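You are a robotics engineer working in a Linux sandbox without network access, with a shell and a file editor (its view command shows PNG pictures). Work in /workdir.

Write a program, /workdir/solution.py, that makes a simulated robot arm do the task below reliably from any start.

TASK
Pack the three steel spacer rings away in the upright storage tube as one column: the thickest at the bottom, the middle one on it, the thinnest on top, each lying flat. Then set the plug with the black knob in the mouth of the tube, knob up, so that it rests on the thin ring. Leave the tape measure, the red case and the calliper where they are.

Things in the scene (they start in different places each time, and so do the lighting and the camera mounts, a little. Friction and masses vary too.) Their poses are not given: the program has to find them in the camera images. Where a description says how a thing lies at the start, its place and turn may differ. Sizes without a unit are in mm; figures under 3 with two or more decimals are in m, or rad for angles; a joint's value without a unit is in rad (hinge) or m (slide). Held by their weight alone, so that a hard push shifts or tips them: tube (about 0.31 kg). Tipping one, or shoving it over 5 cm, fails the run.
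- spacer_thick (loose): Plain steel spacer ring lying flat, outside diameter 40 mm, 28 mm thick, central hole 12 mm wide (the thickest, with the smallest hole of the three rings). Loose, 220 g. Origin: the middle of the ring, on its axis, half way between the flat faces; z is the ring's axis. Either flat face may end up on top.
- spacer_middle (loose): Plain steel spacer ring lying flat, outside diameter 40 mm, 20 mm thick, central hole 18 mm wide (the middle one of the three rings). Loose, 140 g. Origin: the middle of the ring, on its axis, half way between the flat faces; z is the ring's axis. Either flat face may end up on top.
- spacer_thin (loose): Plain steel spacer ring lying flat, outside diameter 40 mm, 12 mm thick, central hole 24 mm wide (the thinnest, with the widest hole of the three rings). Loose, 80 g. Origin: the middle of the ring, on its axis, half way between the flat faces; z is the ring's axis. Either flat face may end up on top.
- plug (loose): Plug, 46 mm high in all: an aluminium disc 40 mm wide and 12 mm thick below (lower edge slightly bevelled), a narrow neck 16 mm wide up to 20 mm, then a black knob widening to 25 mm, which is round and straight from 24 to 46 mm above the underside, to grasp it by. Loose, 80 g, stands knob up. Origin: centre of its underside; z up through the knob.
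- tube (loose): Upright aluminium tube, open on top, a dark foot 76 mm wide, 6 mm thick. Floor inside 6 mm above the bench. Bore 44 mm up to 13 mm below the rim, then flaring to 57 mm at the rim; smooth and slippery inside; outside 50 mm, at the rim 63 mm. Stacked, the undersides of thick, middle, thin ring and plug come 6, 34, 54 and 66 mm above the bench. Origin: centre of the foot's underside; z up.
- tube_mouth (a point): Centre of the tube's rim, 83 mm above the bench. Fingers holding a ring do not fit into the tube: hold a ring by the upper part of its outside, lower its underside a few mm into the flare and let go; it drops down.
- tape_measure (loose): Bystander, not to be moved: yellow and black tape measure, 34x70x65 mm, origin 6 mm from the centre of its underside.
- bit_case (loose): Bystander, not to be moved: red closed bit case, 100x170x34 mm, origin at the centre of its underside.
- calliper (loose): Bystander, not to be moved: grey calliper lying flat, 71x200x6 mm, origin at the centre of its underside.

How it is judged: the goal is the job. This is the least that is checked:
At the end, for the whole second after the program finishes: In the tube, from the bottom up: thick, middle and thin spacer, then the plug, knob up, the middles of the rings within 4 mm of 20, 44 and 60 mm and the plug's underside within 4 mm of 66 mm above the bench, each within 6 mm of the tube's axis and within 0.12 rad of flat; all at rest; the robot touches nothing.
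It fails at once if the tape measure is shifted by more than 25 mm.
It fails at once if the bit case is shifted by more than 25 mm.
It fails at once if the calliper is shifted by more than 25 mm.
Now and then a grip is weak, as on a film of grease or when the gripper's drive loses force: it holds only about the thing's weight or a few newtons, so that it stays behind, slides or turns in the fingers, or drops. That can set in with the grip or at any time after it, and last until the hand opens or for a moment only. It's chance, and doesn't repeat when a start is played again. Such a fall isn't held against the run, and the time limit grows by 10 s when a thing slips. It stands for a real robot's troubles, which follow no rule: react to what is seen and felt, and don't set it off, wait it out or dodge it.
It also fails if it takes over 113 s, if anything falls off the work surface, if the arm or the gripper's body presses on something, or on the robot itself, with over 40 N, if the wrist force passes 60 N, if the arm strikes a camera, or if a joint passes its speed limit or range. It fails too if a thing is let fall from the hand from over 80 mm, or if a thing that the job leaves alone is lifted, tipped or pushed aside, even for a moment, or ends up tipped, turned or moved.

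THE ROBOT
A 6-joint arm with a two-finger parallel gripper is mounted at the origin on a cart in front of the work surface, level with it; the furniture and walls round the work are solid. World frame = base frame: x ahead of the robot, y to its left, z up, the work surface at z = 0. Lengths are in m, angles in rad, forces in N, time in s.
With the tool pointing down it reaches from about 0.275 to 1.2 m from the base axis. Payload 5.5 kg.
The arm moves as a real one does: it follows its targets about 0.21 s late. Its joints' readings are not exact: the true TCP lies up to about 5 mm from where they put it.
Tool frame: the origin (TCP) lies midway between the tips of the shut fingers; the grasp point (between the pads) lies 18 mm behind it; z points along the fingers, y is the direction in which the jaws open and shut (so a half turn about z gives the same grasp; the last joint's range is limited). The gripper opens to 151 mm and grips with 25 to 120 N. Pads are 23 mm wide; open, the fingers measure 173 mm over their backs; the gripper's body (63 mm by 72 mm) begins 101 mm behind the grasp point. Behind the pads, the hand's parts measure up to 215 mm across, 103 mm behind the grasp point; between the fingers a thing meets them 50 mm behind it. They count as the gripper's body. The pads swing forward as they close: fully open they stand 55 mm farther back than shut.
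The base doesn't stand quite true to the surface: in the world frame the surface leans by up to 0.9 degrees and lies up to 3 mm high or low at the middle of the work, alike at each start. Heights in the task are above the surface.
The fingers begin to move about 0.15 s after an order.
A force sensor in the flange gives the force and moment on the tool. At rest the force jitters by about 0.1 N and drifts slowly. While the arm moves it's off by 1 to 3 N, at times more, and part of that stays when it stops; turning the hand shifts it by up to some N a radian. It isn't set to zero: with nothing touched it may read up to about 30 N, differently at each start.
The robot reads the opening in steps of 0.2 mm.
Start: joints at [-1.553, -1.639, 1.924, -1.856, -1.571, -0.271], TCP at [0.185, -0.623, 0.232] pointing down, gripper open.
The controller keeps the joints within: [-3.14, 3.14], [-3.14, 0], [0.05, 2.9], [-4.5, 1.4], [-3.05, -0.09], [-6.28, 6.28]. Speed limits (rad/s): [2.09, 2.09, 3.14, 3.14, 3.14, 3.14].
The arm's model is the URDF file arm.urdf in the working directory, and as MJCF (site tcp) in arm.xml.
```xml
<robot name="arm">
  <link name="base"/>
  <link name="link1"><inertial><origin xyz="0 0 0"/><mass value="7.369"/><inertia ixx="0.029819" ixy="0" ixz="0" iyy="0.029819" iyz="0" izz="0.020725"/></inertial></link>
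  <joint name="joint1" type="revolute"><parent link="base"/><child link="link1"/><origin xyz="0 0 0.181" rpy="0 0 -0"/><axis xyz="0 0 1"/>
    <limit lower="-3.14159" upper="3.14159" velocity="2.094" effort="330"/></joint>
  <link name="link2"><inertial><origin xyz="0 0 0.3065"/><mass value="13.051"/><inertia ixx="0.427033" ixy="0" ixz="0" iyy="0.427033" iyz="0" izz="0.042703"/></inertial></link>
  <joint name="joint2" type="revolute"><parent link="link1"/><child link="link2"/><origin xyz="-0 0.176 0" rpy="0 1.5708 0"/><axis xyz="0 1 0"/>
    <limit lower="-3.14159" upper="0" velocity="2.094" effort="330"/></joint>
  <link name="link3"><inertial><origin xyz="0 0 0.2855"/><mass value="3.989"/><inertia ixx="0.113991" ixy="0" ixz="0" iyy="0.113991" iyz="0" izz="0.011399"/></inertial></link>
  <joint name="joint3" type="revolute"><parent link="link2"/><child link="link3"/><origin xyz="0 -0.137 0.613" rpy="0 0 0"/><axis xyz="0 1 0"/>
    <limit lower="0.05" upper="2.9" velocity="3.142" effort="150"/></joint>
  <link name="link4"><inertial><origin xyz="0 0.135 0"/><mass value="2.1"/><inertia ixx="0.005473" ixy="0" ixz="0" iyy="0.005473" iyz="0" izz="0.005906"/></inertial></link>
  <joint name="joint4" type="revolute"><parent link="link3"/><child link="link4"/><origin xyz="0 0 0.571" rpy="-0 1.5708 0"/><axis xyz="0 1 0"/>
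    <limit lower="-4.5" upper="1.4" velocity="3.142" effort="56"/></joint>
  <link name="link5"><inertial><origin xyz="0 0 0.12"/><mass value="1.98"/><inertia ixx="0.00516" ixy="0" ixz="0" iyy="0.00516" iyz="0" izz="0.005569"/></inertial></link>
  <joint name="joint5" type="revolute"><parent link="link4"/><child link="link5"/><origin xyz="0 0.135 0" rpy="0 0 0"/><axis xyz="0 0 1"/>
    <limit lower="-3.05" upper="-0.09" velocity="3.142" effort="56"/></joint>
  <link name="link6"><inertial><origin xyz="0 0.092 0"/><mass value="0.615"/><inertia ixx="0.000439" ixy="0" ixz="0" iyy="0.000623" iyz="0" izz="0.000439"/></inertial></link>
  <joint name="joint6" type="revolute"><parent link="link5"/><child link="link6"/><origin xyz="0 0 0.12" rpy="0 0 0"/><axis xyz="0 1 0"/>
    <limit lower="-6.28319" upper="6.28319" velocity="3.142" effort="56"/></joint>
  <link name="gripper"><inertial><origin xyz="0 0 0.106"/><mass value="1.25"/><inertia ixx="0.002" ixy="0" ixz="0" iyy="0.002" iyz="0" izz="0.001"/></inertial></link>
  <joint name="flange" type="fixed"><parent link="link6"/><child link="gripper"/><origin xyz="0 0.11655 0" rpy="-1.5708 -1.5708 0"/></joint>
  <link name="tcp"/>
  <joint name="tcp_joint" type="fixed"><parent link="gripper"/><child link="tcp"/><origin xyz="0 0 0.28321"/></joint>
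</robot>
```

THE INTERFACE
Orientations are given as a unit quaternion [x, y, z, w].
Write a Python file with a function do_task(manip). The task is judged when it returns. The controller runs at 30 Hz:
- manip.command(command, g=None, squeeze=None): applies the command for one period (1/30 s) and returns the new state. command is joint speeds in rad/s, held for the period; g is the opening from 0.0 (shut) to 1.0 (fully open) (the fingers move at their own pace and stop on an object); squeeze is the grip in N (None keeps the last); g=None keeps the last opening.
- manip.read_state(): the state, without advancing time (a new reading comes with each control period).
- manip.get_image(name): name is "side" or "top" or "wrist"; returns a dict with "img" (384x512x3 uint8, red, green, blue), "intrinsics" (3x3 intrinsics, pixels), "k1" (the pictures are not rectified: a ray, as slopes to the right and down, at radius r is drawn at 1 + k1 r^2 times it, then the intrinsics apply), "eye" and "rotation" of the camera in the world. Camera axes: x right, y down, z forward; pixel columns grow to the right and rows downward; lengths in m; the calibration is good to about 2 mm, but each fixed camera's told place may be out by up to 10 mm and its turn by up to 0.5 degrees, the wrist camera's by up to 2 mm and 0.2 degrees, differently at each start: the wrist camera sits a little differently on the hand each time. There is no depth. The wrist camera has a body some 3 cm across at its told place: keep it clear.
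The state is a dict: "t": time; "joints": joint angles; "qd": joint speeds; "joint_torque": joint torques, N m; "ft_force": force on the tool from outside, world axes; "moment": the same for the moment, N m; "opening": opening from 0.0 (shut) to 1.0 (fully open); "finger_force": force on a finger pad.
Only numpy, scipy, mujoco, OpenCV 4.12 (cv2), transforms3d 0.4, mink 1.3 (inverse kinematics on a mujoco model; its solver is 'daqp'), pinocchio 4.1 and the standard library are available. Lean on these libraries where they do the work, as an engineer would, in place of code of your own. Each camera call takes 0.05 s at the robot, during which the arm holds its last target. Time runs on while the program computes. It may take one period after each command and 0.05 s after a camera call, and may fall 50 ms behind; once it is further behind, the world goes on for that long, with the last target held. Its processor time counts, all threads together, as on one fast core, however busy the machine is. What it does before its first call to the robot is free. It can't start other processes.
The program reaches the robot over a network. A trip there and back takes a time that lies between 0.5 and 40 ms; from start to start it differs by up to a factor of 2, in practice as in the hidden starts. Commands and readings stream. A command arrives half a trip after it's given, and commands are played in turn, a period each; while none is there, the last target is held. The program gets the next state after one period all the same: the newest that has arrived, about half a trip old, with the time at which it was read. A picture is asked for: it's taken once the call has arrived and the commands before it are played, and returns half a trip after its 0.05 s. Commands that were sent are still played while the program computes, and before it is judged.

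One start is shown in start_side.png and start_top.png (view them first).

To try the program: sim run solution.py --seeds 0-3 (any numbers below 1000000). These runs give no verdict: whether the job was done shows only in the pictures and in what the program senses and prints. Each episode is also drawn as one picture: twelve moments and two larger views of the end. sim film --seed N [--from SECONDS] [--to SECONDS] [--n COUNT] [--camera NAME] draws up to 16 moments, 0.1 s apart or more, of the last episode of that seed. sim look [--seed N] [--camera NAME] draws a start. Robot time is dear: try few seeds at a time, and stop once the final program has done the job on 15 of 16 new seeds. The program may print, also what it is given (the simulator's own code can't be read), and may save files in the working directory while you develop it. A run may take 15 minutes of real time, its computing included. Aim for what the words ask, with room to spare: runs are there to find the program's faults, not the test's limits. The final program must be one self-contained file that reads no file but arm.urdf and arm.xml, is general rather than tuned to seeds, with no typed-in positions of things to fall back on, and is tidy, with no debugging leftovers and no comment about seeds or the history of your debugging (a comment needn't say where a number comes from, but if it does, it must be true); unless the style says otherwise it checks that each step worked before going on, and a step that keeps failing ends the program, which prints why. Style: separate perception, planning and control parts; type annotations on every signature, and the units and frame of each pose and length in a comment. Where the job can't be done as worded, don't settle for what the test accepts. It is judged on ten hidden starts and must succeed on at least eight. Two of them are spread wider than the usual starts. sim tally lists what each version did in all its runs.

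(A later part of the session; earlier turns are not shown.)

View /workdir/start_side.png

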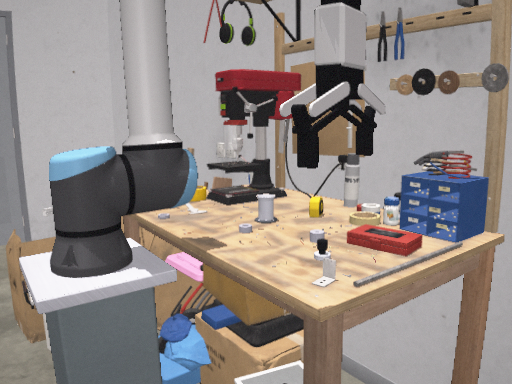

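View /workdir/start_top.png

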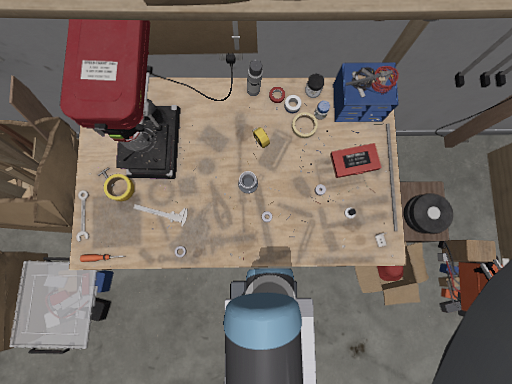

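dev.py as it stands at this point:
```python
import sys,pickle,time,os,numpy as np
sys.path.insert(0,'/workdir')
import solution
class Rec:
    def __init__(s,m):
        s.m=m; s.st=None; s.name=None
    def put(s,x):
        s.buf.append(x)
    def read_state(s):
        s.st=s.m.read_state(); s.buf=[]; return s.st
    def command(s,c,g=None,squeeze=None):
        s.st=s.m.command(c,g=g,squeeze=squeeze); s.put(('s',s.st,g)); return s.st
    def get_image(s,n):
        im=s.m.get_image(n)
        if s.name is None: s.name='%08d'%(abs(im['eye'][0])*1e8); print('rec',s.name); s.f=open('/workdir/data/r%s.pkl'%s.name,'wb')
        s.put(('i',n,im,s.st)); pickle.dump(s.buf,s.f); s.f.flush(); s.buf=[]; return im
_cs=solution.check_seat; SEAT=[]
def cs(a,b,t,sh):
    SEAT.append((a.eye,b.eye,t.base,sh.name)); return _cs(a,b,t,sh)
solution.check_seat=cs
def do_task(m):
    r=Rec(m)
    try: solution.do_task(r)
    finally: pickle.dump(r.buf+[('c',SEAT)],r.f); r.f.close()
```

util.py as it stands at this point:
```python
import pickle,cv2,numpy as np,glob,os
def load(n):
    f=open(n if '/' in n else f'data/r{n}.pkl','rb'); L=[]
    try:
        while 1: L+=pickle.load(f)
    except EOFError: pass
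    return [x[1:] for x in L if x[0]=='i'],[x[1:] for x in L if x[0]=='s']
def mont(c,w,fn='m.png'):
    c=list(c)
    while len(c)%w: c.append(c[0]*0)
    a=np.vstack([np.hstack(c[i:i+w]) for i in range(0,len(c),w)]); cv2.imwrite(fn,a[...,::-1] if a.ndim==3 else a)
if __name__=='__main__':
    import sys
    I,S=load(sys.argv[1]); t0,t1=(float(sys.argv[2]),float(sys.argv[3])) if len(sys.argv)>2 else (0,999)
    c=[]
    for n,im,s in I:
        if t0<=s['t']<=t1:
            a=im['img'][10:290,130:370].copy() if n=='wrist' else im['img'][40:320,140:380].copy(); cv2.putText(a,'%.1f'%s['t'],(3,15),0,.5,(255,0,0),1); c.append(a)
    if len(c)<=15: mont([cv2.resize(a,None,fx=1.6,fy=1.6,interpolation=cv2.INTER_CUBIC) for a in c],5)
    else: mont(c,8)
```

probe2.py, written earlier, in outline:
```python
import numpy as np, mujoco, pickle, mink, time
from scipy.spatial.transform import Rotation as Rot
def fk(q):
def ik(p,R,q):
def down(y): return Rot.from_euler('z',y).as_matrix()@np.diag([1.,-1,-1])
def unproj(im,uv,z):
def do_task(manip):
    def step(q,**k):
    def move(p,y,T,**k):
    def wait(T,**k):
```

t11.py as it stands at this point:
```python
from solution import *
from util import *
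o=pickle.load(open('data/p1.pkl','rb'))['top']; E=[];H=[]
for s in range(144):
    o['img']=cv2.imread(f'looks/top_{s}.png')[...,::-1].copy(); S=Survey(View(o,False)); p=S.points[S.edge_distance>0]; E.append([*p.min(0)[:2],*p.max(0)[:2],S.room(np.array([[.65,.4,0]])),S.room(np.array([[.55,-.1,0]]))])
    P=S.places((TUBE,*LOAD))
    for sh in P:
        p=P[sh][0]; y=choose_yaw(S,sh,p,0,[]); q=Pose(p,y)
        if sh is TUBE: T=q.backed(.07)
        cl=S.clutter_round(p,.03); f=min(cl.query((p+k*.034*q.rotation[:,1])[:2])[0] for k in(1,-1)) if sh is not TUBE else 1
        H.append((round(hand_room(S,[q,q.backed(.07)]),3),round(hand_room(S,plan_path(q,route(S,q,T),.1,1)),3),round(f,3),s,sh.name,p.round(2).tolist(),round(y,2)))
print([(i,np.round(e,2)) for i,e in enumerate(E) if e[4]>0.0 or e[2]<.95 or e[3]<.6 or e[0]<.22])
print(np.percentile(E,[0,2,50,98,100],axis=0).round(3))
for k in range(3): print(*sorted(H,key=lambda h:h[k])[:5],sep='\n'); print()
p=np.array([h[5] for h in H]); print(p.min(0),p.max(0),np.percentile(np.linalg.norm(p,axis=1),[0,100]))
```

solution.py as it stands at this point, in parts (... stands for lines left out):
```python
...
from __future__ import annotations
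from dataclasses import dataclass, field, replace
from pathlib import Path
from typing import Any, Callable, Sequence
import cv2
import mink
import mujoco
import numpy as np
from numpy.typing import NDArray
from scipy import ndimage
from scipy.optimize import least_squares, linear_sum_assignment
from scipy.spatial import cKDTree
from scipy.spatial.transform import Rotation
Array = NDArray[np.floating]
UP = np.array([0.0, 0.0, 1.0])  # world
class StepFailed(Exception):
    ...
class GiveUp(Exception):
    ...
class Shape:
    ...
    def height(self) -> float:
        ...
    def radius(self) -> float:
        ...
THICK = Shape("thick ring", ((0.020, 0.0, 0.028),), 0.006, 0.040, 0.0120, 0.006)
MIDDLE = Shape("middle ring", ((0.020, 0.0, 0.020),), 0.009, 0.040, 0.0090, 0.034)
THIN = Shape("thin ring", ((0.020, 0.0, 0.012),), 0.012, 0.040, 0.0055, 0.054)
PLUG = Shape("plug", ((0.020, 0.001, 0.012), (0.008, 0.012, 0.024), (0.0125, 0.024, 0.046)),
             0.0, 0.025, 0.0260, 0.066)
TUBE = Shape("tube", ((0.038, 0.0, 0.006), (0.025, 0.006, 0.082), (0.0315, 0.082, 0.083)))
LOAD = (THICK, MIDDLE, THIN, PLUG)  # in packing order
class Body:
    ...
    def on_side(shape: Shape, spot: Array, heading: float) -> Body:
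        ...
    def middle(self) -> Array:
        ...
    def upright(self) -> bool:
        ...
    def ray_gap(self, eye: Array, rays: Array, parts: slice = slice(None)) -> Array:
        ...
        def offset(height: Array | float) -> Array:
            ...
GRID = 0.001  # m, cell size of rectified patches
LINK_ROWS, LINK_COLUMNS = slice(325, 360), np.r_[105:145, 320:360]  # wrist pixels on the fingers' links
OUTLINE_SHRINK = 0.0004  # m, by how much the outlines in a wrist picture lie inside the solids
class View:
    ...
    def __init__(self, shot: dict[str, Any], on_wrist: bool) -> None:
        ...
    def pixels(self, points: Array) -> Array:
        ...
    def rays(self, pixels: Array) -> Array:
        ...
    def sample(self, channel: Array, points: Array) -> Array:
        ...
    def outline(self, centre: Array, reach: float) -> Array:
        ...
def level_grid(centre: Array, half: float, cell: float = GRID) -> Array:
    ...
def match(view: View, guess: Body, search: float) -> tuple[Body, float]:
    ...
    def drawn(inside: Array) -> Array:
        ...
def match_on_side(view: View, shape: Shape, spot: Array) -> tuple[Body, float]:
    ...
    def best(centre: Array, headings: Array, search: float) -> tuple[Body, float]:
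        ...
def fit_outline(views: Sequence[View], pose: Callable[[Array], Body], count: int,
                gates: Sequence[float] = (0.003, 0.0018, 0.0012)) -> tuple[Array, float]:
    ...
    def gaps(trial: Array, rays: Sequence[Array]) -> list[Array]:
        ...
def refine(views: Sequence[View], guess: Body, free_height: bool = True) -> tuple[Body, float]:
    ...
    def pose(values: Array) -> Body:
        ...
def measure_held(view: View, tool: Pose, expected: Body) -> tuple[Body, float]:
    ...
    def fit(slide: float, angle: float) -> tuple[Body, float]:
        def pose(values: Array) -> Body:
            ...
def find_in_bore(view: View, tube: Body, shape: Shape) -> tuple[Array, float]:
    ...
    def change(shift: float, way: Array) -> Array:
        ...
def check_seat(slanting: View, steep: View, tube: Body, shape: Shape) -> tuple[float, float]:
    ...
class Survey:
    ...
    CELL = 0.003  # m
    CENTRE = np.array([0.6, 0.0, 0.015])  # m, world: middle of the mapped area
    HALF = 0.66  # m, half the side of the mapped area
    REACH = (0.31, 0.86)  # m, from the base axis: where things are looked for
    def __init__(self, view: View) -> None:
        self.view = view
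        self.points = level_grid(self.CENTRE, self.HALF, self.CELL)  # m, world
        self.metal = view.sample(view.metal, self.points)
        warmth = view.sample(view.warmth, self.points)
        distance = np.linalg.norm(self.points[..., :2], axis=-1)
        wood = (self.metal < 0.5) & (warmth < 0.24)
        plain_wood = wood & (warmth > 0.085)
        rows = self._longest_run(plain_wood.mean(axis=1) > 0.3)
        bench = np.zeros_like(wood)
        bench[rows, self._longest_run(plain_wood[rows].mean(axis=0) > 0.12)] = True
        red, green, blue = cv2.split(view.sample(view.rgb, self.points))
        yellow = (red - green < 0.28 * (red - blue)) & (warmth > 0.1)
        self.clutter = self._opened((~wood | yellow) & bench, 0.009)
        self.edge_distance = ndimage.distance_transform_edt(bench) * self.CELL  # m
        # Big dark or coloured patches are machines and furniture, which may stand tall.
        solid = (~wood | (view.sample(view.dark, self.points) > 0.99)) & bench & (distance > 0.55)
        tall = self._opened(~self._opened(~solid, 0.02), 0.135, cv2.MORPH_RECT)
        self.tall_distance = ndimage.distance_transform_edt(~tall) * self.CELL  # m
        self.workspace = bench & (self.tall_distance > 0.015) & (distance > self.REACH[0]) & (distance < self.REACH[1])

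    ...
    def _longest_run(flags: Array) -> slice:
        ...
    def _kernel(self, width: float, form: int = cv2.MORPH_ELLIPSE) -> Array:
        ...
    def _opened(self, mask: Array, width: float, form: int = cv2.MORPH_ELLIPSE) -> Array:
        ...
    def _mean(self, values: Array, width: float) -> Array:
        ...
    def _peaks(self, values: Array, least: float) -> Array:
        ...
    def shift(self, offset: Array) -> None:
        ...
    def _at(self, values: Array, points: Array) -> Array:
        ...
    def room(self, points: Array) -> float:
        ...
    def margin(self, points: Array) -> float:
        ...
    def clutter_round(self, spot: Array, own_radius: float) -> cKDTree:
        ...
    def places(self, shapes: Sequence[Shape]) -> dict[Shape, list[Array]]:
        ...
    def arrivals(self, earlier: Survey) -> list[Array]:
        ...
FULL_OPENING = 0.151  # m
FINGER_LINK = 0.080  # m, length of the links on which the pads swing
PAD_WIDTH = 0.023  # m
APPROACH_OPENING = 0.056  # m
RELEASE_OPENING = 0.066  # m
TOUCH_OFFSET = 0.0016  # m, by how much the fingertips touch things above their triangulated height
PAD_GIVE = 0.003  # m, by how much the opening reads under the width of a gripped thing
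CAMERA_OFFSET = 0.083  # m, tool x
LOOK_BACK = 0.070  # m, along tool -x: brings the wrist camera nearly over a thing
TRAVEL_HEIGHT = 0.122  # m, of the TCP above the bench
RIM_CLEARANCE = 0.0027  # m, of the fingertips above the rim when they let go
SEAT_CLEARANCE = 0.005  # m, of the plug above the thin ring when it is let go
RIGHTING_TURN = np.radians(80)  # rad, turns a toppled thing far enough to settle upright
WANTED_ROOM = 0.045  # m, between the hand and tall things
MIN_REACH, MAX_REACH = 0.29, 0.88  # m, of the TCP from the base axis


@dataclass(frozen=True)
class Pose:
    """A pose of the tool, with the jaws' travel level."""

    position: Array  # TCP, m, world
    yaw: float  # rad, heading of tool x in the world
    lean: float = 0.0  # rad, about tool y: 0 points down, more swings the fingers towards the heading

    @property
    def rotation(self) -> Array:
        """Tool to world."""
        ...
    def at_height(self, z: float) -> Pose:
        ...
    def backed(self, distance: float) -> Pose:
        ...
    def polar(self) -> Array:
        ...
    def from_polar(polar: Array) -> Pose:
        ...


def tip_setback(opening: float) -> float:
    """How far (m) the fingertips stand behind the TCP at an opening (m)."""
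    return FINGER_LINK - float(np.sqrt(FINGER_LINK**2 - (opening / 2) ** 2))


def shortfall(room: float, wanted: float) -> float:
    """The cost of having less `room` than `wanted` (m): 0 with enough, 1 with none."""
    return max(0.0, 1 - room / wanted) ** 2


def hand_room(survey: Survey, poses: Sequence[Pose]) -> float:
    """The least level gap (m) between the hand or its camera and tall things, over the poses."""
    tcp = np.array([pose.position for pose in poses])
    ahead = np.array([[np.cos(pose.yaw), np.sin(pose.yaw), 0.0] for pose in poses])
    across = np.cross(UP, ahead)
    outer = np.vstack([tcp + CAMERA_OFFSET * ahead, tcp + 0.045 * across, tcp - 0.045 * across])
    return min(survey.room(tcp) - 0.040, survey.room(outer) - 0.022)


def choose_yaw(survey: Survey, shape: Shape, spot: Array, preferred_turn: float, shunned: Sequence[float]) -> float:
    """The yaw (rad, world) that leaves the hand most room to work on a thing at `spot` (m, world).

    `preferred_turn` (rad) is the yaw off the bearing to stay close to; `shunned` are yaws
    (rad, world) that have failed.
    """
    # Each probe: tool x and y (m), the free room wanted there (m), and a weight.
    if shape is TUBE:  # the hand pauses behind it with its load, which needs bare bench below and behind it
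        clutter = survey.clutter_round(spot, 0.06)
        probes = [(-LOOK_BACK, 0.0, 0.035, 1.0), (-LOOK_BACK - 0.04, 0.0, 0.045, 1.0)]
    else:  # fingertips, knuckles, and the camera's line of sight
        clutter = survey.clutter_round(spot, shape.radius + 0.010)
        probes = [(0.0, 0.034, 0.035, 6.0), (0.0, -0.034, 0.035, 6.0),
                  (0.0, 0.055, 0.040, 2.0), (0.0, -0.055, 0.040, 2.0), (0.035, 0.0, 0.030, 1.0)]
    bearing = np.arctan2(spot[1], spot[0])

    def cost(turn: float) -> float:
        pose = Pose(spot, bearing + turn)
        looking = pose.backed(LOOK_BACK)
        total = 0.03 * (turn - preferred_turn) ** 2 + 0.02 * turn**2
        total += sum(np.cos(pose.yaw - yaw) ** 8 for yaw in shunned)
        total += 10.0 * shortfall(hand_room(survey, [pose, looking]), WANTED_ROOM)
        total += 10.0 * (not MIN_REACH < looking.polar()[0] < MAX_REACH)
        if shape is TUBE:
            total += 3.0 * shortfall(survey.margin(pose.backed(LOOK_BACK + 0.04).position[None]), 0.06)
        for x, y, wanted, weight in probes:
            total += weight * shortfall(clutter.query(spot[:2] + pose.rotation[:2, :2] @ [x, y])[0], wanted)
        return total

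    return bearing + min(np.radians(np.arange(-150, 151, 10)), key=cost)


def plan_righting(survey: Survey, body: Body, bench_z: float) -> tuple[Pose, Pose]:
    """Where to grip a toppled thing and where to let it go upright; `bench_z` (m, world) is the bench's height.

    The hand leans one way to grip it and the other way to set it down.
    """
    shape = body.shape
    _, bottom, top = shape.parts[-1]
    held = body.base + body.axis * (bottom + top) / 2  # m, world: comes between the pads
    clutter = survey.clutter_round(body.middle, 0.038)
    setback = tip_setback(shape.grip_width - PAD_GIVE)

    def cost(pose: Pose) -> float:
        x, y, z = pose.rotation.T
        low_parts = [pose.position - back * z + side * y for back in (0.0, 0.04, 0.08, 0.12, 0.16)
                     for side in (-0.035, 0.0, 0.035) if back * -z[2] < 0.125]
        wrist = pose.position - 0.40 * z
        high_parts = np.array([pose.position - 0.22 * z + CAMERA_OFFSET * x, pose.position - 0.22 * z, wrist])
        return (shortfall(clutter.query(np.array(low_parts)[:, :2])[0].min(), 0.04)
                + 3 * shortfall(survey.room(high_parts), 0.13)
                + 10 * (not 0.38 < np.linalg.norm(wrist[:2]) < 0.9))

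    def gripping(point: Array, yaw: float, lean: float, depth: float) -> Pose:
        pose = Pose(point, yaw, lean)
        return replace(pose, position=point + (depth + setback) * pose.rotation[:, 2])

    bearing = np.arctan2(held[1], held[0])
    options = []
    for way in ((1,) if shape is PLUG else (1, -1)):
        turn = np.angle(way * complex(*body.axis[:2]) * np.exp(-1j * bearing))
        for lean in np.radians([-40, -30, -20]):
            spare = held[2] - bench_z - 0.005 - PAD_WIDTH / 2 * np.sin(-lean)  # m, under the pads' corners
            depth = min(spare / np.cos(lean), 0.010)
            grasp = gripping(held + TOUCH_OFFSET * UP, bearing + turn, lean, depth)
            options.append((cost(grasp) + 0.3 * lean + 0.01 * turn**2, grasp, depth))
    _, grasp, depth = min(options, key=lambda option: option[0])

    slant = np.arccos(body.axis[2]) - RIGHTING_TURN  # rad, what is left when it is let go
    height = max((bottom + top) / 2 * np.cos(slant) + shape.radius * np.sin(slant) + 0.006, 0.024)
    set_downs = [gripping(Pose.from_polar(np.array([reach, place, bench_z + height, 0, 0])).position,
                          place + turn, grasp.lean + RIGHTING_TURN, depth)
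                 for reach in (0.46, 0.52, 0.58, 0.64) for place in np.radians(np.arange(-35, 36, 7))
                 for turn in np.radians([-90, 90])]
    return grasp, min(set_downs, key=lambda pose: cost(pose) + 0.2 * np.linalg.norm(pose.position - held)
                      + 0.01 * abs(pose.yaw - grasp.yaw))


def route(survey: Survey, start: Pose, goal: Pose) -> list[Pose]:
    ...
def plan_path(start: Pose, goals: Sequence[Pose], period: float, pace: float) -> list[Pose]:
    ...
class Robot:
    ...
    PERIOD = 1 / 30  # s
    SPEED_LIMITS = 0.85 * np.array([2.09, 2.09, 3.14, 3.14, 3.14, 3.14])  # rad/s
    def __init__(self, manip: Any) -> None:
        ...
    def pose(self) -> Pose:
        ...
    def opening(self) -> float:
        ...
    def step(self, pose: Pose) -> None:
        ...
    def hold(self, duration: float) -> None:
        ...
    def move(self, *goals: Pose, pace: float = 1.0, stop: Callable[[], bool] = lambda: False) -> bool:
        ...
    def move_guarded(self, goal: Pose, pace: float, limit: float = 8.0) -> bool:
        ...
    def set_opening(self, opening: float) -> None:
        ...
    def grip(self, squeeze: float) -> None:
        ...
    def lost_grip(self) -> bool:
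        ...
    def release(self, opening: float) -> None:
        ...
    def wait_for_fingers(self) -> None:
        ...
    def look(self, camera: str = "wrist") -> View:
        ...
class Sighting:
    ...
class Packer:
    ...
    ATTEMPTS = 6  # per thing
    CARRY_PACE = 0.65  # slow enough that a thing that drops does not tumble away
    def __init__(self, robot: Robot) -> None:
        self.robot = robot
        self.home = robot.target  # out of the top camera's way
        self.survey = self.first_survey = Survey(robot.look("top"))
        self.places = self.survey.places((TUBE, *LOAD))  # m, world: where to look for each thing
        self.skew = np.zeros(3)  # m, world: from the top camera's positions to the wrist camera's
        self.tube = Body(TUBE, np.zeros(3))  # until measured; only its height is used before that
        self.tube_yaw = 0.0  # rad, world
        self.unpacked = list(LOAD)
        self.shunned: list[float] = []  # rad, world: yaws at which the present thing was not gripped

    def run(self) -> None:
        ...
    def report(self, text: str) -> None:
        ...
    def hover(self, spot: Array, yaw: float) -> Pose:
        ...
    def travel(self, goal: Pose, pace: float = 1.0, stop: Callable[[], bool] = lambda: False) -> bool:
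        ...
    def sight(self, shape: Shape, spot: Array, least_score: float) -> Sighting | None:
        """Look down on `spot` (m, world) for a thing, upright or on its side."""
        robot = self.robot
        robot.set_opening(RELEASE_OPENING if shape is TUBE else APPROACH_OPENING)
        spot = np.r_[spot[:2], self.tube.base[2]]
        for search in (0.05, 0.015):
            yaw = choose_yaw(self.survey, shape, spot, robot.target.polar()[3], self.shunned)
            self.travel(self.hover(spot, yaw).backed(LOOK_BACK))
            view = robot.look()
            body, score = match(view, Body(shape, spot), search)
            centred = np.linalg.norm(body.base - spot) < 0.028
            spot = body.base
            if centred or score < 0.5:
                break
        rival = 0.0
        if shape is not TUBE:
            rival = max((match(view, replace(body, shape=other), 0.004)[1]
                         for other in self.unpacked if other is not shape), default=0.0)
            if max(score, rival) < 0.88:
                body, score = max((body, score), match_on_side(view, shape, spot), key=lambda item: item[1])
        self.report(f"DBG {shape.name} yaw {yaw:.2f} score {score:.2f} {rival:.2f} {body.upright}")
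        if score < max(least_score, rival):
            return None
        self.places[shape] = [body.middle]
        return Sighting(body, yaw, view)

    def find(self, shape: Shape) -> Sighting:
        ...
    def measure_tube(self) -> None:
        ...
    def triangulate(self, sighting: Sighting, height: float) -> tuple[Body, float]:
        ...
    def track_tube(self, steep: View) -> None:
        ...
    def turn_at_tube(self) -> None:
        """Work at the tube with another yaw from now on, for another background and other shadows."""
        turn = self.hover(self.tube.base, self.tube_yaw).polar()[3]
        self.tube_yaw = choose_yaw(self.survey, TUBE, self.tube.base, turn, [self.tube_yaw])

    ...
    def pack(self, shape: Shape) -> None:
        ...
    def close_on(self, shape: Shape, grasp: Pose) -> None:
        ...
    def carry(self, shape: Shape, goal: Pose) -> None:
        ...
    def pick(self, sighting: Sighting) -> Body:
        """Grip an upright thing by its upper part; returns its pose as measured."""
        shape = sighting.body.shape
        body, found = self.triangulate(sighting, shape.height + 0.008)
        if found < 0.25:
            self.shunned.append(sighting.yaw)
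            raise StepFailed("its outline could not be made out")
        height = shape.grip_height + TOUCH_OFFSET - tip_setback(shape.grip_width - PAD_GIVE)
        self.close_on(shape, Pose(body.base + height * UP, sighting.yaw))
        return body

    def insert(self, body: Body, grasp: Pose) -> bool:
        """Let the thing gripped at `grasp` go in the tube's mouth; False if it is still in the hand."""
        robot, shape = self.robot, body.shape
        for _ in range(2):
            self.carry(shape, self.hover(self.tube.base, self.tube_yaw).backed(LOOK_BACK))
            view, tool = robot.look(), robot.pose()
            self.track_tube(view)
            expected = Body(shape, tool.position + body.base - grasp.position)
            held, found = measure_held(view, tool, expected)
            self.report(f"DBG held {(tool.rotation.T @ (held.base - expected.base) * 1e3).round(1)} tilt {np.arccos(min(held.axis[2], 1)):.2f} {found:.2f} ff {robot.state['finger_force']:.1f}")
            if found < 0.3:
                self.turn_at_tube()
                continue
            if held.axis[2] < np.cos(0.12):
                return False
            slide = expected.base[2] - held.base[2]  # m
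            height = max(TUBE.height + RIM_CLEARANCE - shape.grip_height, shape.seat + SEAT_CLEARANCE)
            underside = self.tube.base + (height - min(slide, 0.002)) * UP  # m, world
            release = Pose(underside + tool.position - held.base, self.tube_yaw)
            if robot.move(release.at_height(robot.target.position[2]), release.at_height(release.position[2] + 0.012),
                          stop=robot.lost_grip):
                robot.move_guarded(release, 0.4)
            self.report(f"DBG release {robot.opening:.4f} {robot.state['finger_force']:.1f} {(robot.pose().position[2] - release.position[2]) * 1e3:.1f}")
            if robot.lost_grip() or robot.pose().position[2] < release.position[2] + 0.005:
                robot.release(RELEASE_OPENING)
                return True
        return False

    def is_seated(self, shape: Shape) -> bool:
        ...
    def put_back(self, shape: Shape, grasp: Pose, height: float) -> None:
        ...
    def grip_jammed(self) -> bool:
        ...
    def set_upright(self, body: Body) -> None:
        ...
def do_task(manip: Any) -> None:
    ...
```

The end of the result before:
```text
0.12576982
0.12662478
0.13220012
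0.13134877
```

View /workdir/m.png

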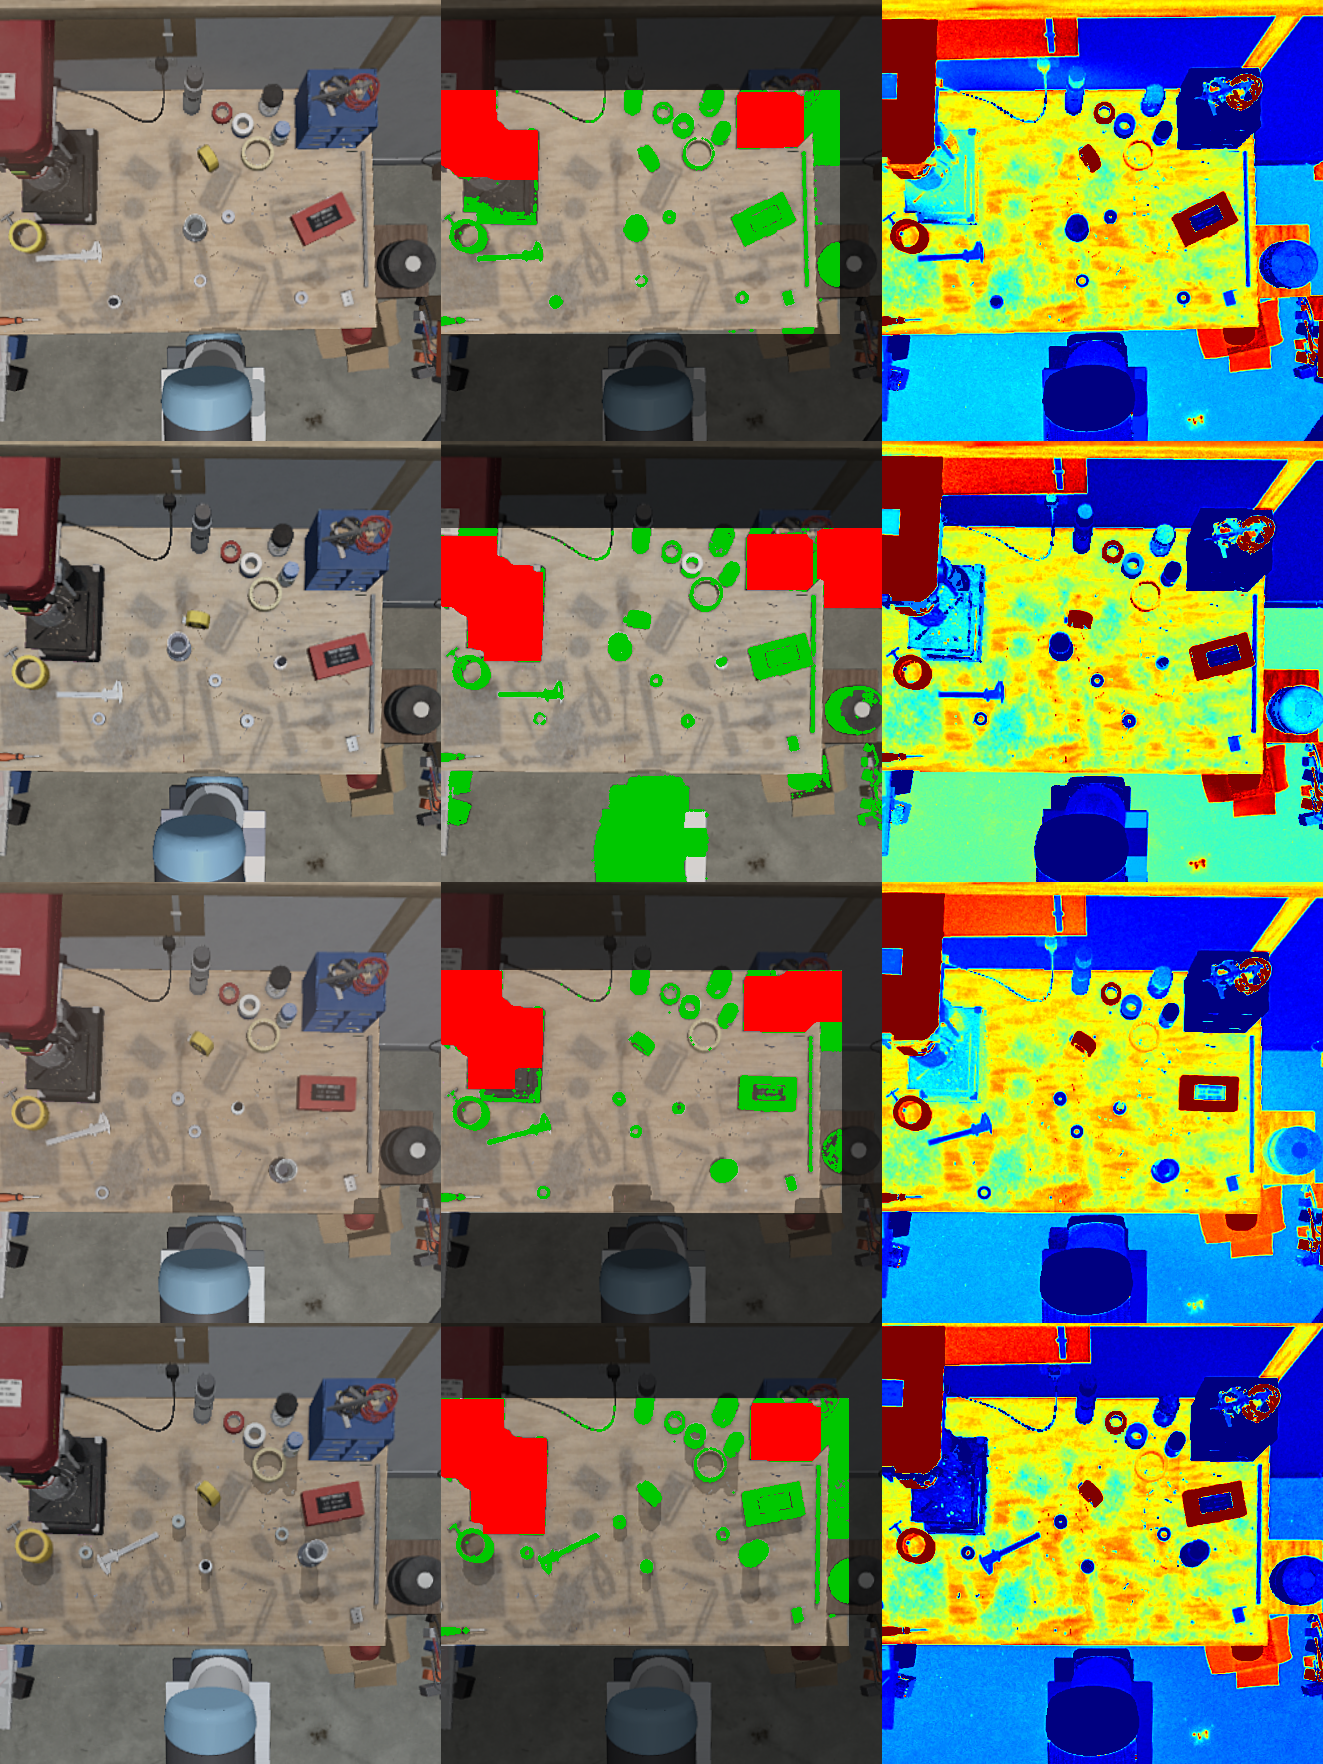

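```bash
cd /workdir; python - <<'E'
s=open('solution.py').read()
s=s.replace("plain_wood = wood & (warmth > 0.085)","plain_wood = wood & (warmth > 0.10)").replace("mean(axis=1) > 0.3)","mean(axis=1) > 0.28)").replace("mean(axis=0) > 0.12)","mean(axis=0) > 0.1)")
s=s.replace("solid = (~wood | (view.sample(view.dark, self.points) > 0.99)) & bench","dark = view.sample(view.dark, self.points) > np.where(plain_wood, 0.99, 0.2)\n        solid = (~wood | dark) & bench")
open('solution.py','w').write(s)
E
python t11.py | head -12;  sim run dev.py --seeds 76,58,73,134 | cut -c1-230 | grep -v "DBG tube moved \[ *-\?0\.[0-9]* *-\?0\.\|in place\|DBG release"
```

```text
[]
[[ 0.225 -0.66   0.969  0.66   0.     0.287]
 [ 0.246 -0.66   0.978  0.66   0.     0.293]
 [ 0.276 -0.607  1.008  0.66   0.     0.317]
 [ 0.294 -0.549  1.038  0.66   0.     0.349]
 [ 0.3   -0.543  1.038  0.66   0.     0.372]]
(-0.006, -0.004, 0.023, 76, 'middle ring', [0.57, 0.4, 0.0], np.float64(1.14))
(0.008, 0.01, 0.023, 58, 'plug', [0.6, 0.34, 0.0], np.float64(1.74))
(0.014, 0.012, 0.033, 110, 'middle ring', [0.56, 0.32, 0.0], np.float64(-0.18))
(0.018, 0.013, 1, 73, 'tube', [0.62, 0.31, 0.0], np.float64(2.21))
(0.018, 0.02, 0.031, 89, 'plug', [0.53, 0.4, 0.0], np.float64(-0.92))

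seed 76: stopped at 20.96 s: the arm or the gripper's body pressed on something with over 40 N (gripper body on drill_press_c9) (20.96 s, 0.62 s of it while the program computed)
  peaks (forces smoothed over 0.04 s; joint_speed as a share of its limit): {'wrist_N': 39.47, 'joint_speed': 0.46}
  printed:
    rec 34040520
    [  2.7 s] DBG tube yaw -0.45 score 0.95 0.00 True
    [  3.9 s] DBG tube [ 5.425e+02 -2.773e+02  2.000e-01] 0.88
    [  5.9 s] DBG thick ring yaw -0.17 score 0.95 0.89 True
    [  7.5 s] DBG thick ring [638.6 122.5  -1.9] 0.87
    [ 12.1 s] DBG held [-0.6 -1.8  1. ] tilt 0.03 0.66 ff 41.0
    [ 17.0 s] DBG tube moved [-1.1  8.1  0. ] 0.93 0.89
    [ 17.0 s] DBG seated -0.7 0.98
    [ 19.9 s] DBG middle ring yaw 1.15 score 0.95 0.85 True
seed 58: ran (56.06 s, 0.61 s of it while the program computed)
  peaks (forces smoothed over 0.04 s; joint_speed as a share of its limit): {'wrist_N': 12.83, 'joint_speed': 0.4}
  printed:
    rec 34034929
    [  3.7 s] DBG tube yaw -0.06 score 0.97 0.00 True
    [  4.9 s] DBG tube [722.5 -41.7  -1.3] 0.87
    [  6.6 s] DBG thick ring yaw -0.32 score 0.97 0.88 True
    [  8.3 s] DBG thick ring [ 536.8 -177.5   -1.2] 0.86
    [ 12.4 s] DBG held [-0.5 -1.6  1. ] tilt 0.03 0.73 ff 41.0
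    [ 17.2 s] DBG seated 0.2 0.95
    [ 18.8 s] DBG middle ring yaw -0.15 score 0.96 0.84 True
    [ 20.5 s] DBG middle ring [549.3 113.2  -2. ] 0.88
    [ 24.5 s] DBG held [-0.5 -1.5  1. ] tilt 0.03 0.74 ff 40.9
    [ 29.3 s] DBG seated 0.2 0.73
    [ 31.1 s] DBG thin ring yaw 0.00 score 0.96 0.60 True
    [ 32.8 s] DBG thin ring [494.2 186.2  -2.1] 0.88
    [ 37.0 s] DBG held [-0.  -1.5  0.4] tilt 0.01 0.76 ff 40.8
    [ 41.9 s] DBG seated 0.2 0.54
    [ 43.8 s] DBG plug yaw 0.14 score 0.97 0.00 True
    [ 45.3 s] DBG plug [578.3 311.3  -1.3] 0.87
    [ 49.9 s] DBG held [-0.4 -1.4  1.2] tilt 0.01 0.59 ff 24.9
    [ 54.7 s] DBG seated -2.9 0.66
seed 73: ran (59.78 s, 0.68 s of it while the program computed)
  peaks (forces smoothed over 0.04 s; joint_speed as a share of its limit): {'wrist_N': 14.5, 'joint_speed': 0.53}
  printed:
    rec 30212917
    [  4.7 s] DBG tube yaw 2.34 score 0.95 0.00 True
    [  5.9 s] DBG tube [610.9 276.2  -2.3] 0.88
    [  7.6 s] DBG thick ring yaw 1.66 score 0.97 0.87 True
    [  9.2 s] DBG thick ring [421.9 195.9  -2.1] 0.86
    [ 13.6 s] DBG held [-0.5 -1.8  5.3] tilt 0.02 0.65 ff 41.0
    [ 18.4 s] DBG tube moved [-3.2  1.8  0. ] 0.97 0.89
    [ 18.4 s] DBG seated 0.0 0.88
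    [ 20.5 s] DBG middle ring yaw 0.96 score 0.96 0.81 True
    [ 22.1 s] DBG middle ring [ 569.1 -152.6   -1.8] 0.87
    [ 26.9 s] DBG held [-0.5 -1.7  1.3] tilt 0.03 0.73 ff 40.8
    [ 31.7 s] DBG seated 0.0 0.73
    [ 33.6 s] DBG thin ring yaw 1.21 score 0.96 0.58 True
    [ 35.3 s] DBG thin ring [448.2  -6.1  -1.9] 0.87
    [ 39.7 s] DBG held [-0.2 -1.7  1.1] tilt 0.03 0.74 ff 40.8
    [ 44.6 s] DBG seated 0.0 0.55
    [ 46.7 s] DBG plug yaw 0.82 score 0.97 0.00 True
    [ 48.3 s] DBG plug [ 452.5 -196.    -0.6] 0.71
    [ 53.6 s] DBG held [-0.2 -1.7  1.4] tilt 0.00 0.56 ff 25.0
    [ 58.4 s] DBG seated -2.1 0.70
seed 134: ran (57.97 s, 0.66 s of it while the program computed)
  peaks (forces smoothed over 0.04 s; joint_speed as a share of its limit): {'wrist_N': 12.62, 'joint_speed': 0.67}
  printed:
    rec 33864586
    [  4.3 s] DBG tube yaw 0.48 score 0.92 0.00 True
    [  5.5 s] DBG tube [450.7 251.4  -3.3] 0.79
    [  7.9 s] DBG thick ring yaw -0.76 score 0.95 0.86 True
    [  9.5 s] DBG thick ring [ 312.8 -298.9   -1.8] 0.82
    [ 14.9 s] DBG held [-0.4 -2.4  0.7] tilt 0.02 0.76 ff 40.9
    [ 19.8 s] DBG tube moved [0.6 1.6 0. ] 0.97 0.89
    [ 19.8 s] DBG seated 1.1 0.90
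    [ 21.6 s] DBG middle ring yaw -0.39 score 0.96 0.85 True
    [ 23.3 s] DBG middle ring [ 542.8 -122.5   -2.2] 0.83
    [ 27.7 s] DBG held [-0.6 -2.3  1.5] tilt 0.04 0.81 ff 40.8
    [ 32.5 s] DBG seated -0.6 0.70
    [ 34.2 s] DBG thin ring yaw -0.44 score 0.94 0.59 True
    [ 35.9 s] DBG thin ring [509.3 -46.8  -2.6] 0.83
    [ 40.0 s] DBG held [-0.1 -2.3  0.1] tilt 0.01 0.83 ff 40.8
    [ 44.9 s] DBG seated -0.6 0.54
    [ 46.4 s] DBG plug yaw -0.45 score 0.97 0.00 True
    [ 47.9 s] DBG plug [549.1 245.4  -2.4] 0.88
    [ 51.8 s] DBG held [-0.4 -1.8  0.6] tilt 0.01 0.95 ff 25.0
    [ 56.6 s] DBG seated -1.4 0.77
seed 58 drawn, picture: /workdir/pics/film_23_58.png
seed 73 drawn, picture: /workdir/pics/film_23_73.png
seed 76 drawn, picture: /workdir/pics/film_23_76.png
seed 134 drawn, picture: /workdir/pics/film_23_134.png
4 run
```

```bash
cd /workdir; python - <<'E'
from solution import *
from util import *
from probe2 import fk
I,S=load('34040520'); n,im,s=I[-1]; print(fk(s['joints'])[0]); v=View(im,True)
b,_=match(v,Body(MIDDLE,np.array([.55,.38,-.002])),.04); print(b.base)
for s,g in S[-3:]: print(s['t'],fk(s['joints'])[0],s['ft_force'])
g=level_grid(np.array([.6,.38,.0]),.15,.0005); a=v.sample(v.rgb,g)[::-1,::-1]; a2=v.sample(v.rgb,g+[0,0,.14])[::-1,::-1]
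cv2.imwrite('m2.png',(255*(np.hstack([cv2.resize(im['img'],(800,601)),a,a2])[...,::-1]/255)**.6).astype('u1'))
E
sim film --seed 76 --from 20.0 --to 20.96 --n 4 --camera wrist
```

View /workdir/pics/film_23_76.png

View /workdir/m2.png

```text
[0.5137 0.3305 0.1222]
[ 0.544  0.402 -0.002]
20.8417 [0.5429 0.3976 0.1039] [9.7397 0.5453 6.0524]
20.875 [0.5433 0.3987 0.0981] [11.0882  0.281   4.8734]
20.9083 [0.5436 0.3995 0.0915] [10.3845 -0.3198  5.0732]
picture: /workdir/pics/part_2_76.png
```

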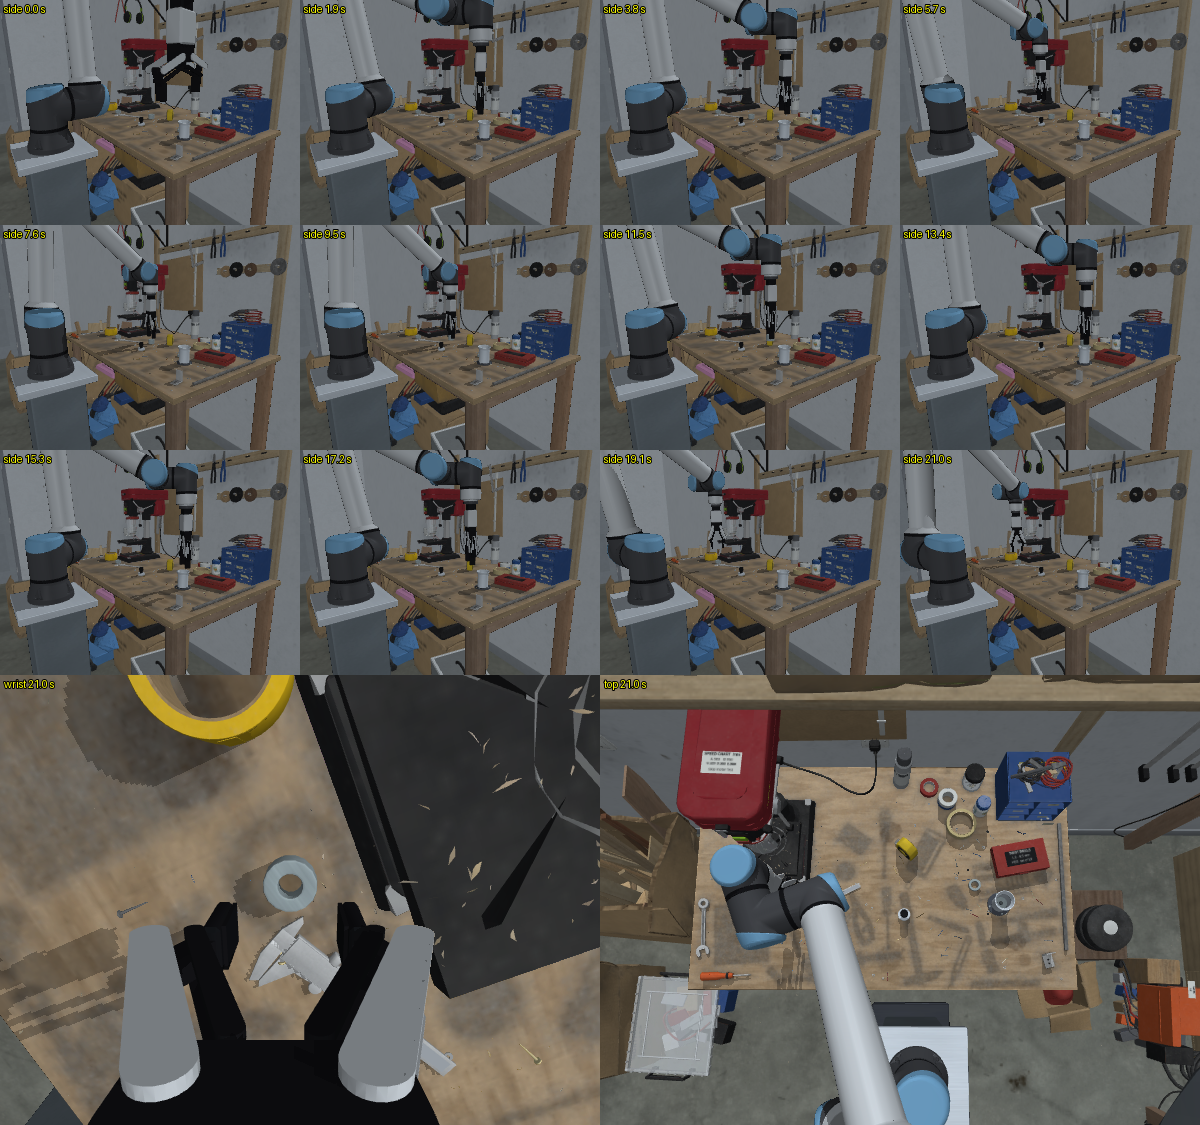

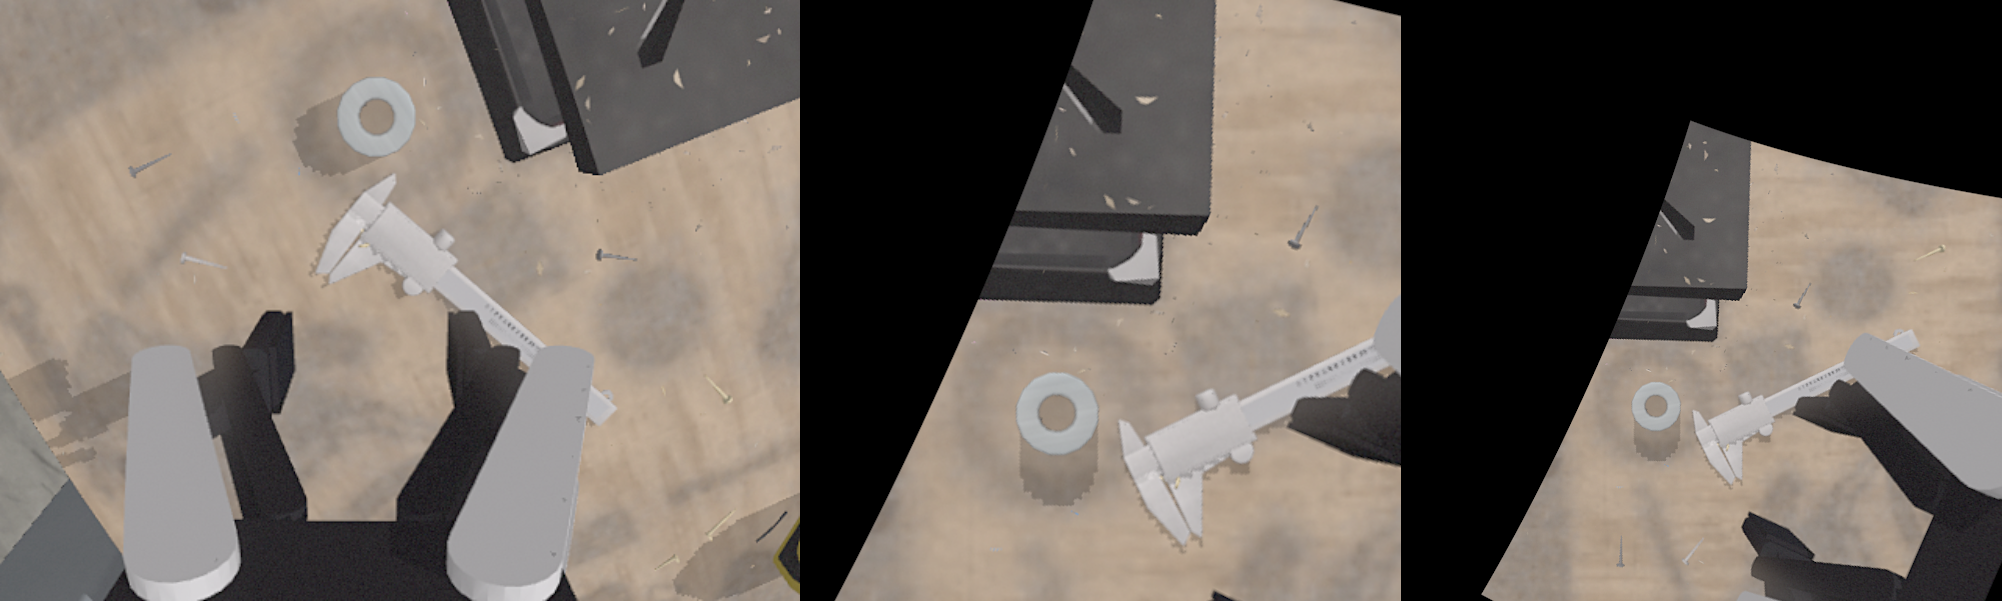

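```bash
cd /workdir; python - <<'E'
s=open('solution.py').read()
a=s.index("def shortfall"); b=s.index("def plan_righting")
s=s[:a]+'''def shortfall(room: float, wanted: float) -> float:
    """The cost of having less `room` than `wanted` (m): 0 with enough, 1 with none."""
    return max(0.0, 1 - room / wanted) ** 2


def hand_points(poses: Sequence[Pose], offsets: Sequence[tuple[float, float]]) -> Array:
    """World points (m) at the offsets (m, tool x and y) from each of the downward poses."""
    tcp = np.array([pose.position for pose in poses])
    ahead = np.array([[np.cos(pose.yaw), np.sin(pose.yaw), 0.0] for pose in poses])
    return np.vstack([tcp + x * ahead + y * np.cross(ahead, UP) for x, y in offsets])


def hand_room(survey: Survey, poses: Sequence[Pose]) -> float:
    """The least level gap (m) between the hand or its camera and tall things, over the poses."""
    return min(survey.room(hand_points(poses, offsets)) - radius for offsets, radius in (BODY, LINKS, CAMERA))


def choose_approach(survey: Survey, shape: Shape, spot: Array, preferred_turn: float,
                    shunned: Sequence[float]) -> Pose:
    """Where to look at a thing at `spot` (m, world) from, with the yaw that leaves most room to work on it.

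    `preferred_turn` (rad) is the yaw off the bearing to stay close to; `shunned` are yaws
    (rad, world) that have failed. The pose is at the spot's height.
    """
    clutter = survey.clutter_round(spot, 0.06 if shape is TUBE else shape.radius + 0.009)
    bearing = np.arctan2(spot[1], spot[0])

    def gap(pose: Pose, offsets: Sequence[tuple[float, float]], radius: float = 0.0) -> float:
        return float(clutter.query(hand_points([pose], offsets)[:, :2])[0].min()) - radius

    def cost(turn: float, back: float) -> float:
        pose = Pose(spot, bearing + turn)
        looking = pose.backed(back)
        room = hand_room(survey, [pose, looking])
        total = 0.03 * (turn - preferred_turn) ** 2 + 0.02 * turn**2 + 0.5 * (back < LOOK_BACK)
        total += sum(np.cos(pose.yaw - yaw) ** 8 for yaw in shunned)
        total += 10.0 * shortfall(room, 0.02) + 3.0 * shortfall(room, WANTED_ROOM)
        total += 10.0 * (not MIN_REACH < looking.polar()[0] < MAX_REACH)
        if shape is TUBE:  # the hand pauses at `looking` with its load, and wants bare bench below and behind it
            behind = looking.backed(0.04)
            return (total + 3.0 * shortfall(survey.margin(behind.position[None]), 0.06)
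                    + shortfall(gap(looking, [(0.0, 0.0)]), 0.035) + shortfall(gap(behind, [(0.0, 0.0)]), 0.045))
        tips = gap(pose, *FINGERTIPS)
        return (total + 8.0 * shortfall(tips, 0.012) + 2.0 * shortfall(tips, 0.03)
                + 1.5 * shortfall(gap(pose, *LINKS), 0.02) + shortfall(gap(pose, [(0.035, 0.0)]), 0.03))

    options = [(turn, back) for turn in np.radians(np.arange(-180, 181, 10))
               for back in ((LOOK_BACK,) if shape is TUBE else (LOOK_BACK, 0.0))]
    turn, back = min(options, key=lambda option: cost(*option))
    return Pose(spot, bearing + turn).backed(back)


'''+s[b:]
s=s.replace('''MIN_REACH, MAX_REACH = 0.29, 0.88  # m, of the TCP from the base axis
''','''MIN_REACH, MAX_REACH = 0.29, 0.88  # m, of the TCP from the base axis

# The hand seen from above at the approach opening, as discs: centres (m, tool x and y), radius (m).
BODY = ([(0.0, 0.0)], 0.045)
LINKS = ([(x, y) for x in (-0.012, 0.012) for y in (-0.054, 0.054)], 0.012)
FINGERTIPS = ([(x, y) for x in (-0.006, 0.006) for y in (-0.033, 0.033)], 0.007)
CAMERA = ([(CAMERA_OFFSET, 0.0)], 0.018)
''')
s=s.replace('''            yaw = choose_yaw(self.survey, shape, spot, robot.target.polar()[3], self.shunned)
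            self.travel(self.hover(spot, yaw).backed(LOOK_BACK))
''','''            approach = choose_approach(self.survey, shape, spot, robot.target.polar()[3], self.shunned)
            self.travel(self.hover(approach.position, approach.yaw))
''').replace("yaw {yaw:.2f} score","yaw {approach.yaw:.2f} back {np.linalg.norm(approach.position-spot):.2f} score").replace("Sighting(body, yaw, view)","Sighting(body, approach.yaw, view)")
s=s.replace("choose_yaw(self.survey, TUBE, self.tube.base, turn, [self.tube_yaw])","choose_approach(self.survey, TUBE, self.tube.base, turn, [self.tube_yaw]).yaw")
s=s.replace("""    \"\"\"A thing as first seen by the wrist camera, from nearly straight above.\"\"\"""","""    \"\"\"A thing as first seen by the wrist camera, from travelling height.\"\"\"""")
s=s.replace('''        self.close_on(shape, Pose(body.base + height * UP, sighting.yaw))
''','''        jaws = Pose(body.base, sighting.yaw).rotation[:, 1]
        self.close_on(shape, Pose(body.base + height * UP - self.jaw_centre * jaws, sighting.yaw))
''')
s=s.replace("expected = Body(shape, tool.position + body.base - grasp.position)","expected = Body(shape, tool.position + self.jaw_centre * tool.rotation[:, 1]\n                            + (body.base[2] - grasp.position[2]) * UP)")
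s=s.replace('''            slide = expected.base[2]''','''            self.jaw_centre = (held.base - tool.position) @ tool.rotation[:, 1]
            slide = expected.base[2]''')
s=s.replace("        self.unpacked = list(LOAD)\n","        self.jaw_centre = 0.0  # m, tool y: where the wrist camera sees a thing that the jaws have centred\n        self.unpacked = list(LOAD)\n")
open('solution.py','w').write(s)
t=open('t11.py').read()
t=t.replace("y=choose_yaw(S,sh,p,0,[]); q=Pose(p,y)","t0=time.process_time(); A=choose_approach(S,sh,p,0,[]); TT.append(time.process_time()-t0); y=A.yaw; q=Pose(p,y)").replace("[q,q.backed(.07)]","[q,A]").replace("round(y,2)))","round(y,2),round(np.linalg.norm(A.position-p),2)))")
t=t.replace("f=min(cl.query((p+k*.034*q.rotation[:,1])[:2])[0] for k in(1,-1))","f=cl.query(hand_points([q],FINGERTIPS[0])[:,:2])[0].min()-.007")
t="import time;TT=[]\n"+t+"print(np.mean(TT),sum(h[-1]==0 for h in H))"
open('t11.py','w').write(t)
E
python t11.py | sed 's/np.float64//g'
```

```text
[]
[[ 0.225 -0.66   0.969  0.66   0.     0.287]
 [ 0.246 -0.66   0.978  0.66   0.     0.293]
 [ 0.276 -0.607  1.008  0.66   0.     0.317]
 [ 0.294 -0.549  1.038  0.66   0.     0.349]
 [ 0.3   -0.543  1.038  0.66   0.     0.372]]
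(0.003, 0.003, (0.018), 58, 'plug', [0.6, 0.34, 0.0], (0.17), (0.07))
(0.011, 0.013, (0.012), 76, 'middle ring', [0.57, 0.4, 0.0], (3.58), (0.0))
(0.012, 0.012, (0.026), 110, 'middle ring', [0.56, 0.32, 0.0], (-0.0), (0.07))
(0.015, 0.017, 1, 73, 'tube', [0.62, 0.31, 0.0], (2.21), (0.07))
(0.018, 0.019, (0.037), 143, 'plug', [0.61, 0.29, 0.0], (2.01), (0.07))

(0.003, 0.003, (0.018), 58, 'plug', [0.6, 0.34, 0.0], (0.17), (0.07))
(0.012, 0.012, (0.026), 110, 'middle ring', [0.56, 0.32, 0.0], (-0.0), (0.07))
(0.011, 0.013, (0.012), 76, 'middle ring', [0.57, 0.4, 0.0], (3.58), (0.0))
(0.015, 0.017, 1, 73, 'tube', [0.62, 0.31, 0.0], (2.21), (0.07))
(0.018, 0.019, (0.037), 143, 'plug', [0.61, 0.29, 0.0], (2.01), (0.07))

(0.011, 0.013, (0.012), 76, 'middle ring', [0.57, 0.4, 0.0], (3.58), (0.0))
(0.003, 0.003, (0.018), 58, 'plug', [0.6, 0.34, 0.0], (0.17), (0.07))
(0.035, 0.037, (0.019), 105, 'thick ring', [0.53, 0.37, 0.0], (2.88), (0.0))
(0.188, 0.196, (0.02), 4, 'middle ring', [0.71, 0.03, 0.0], (1.09), (0.07))
(0.091, 0.092, (0.022), 79, 'plug', [0.65, -0.15, 0.0], (-0.22), (0.07))

[ 0.31 -0.32  0.  ] [0.74 0.44 0.  ] [0.41617304 0.74672619]
0.03481356841805559 6
```

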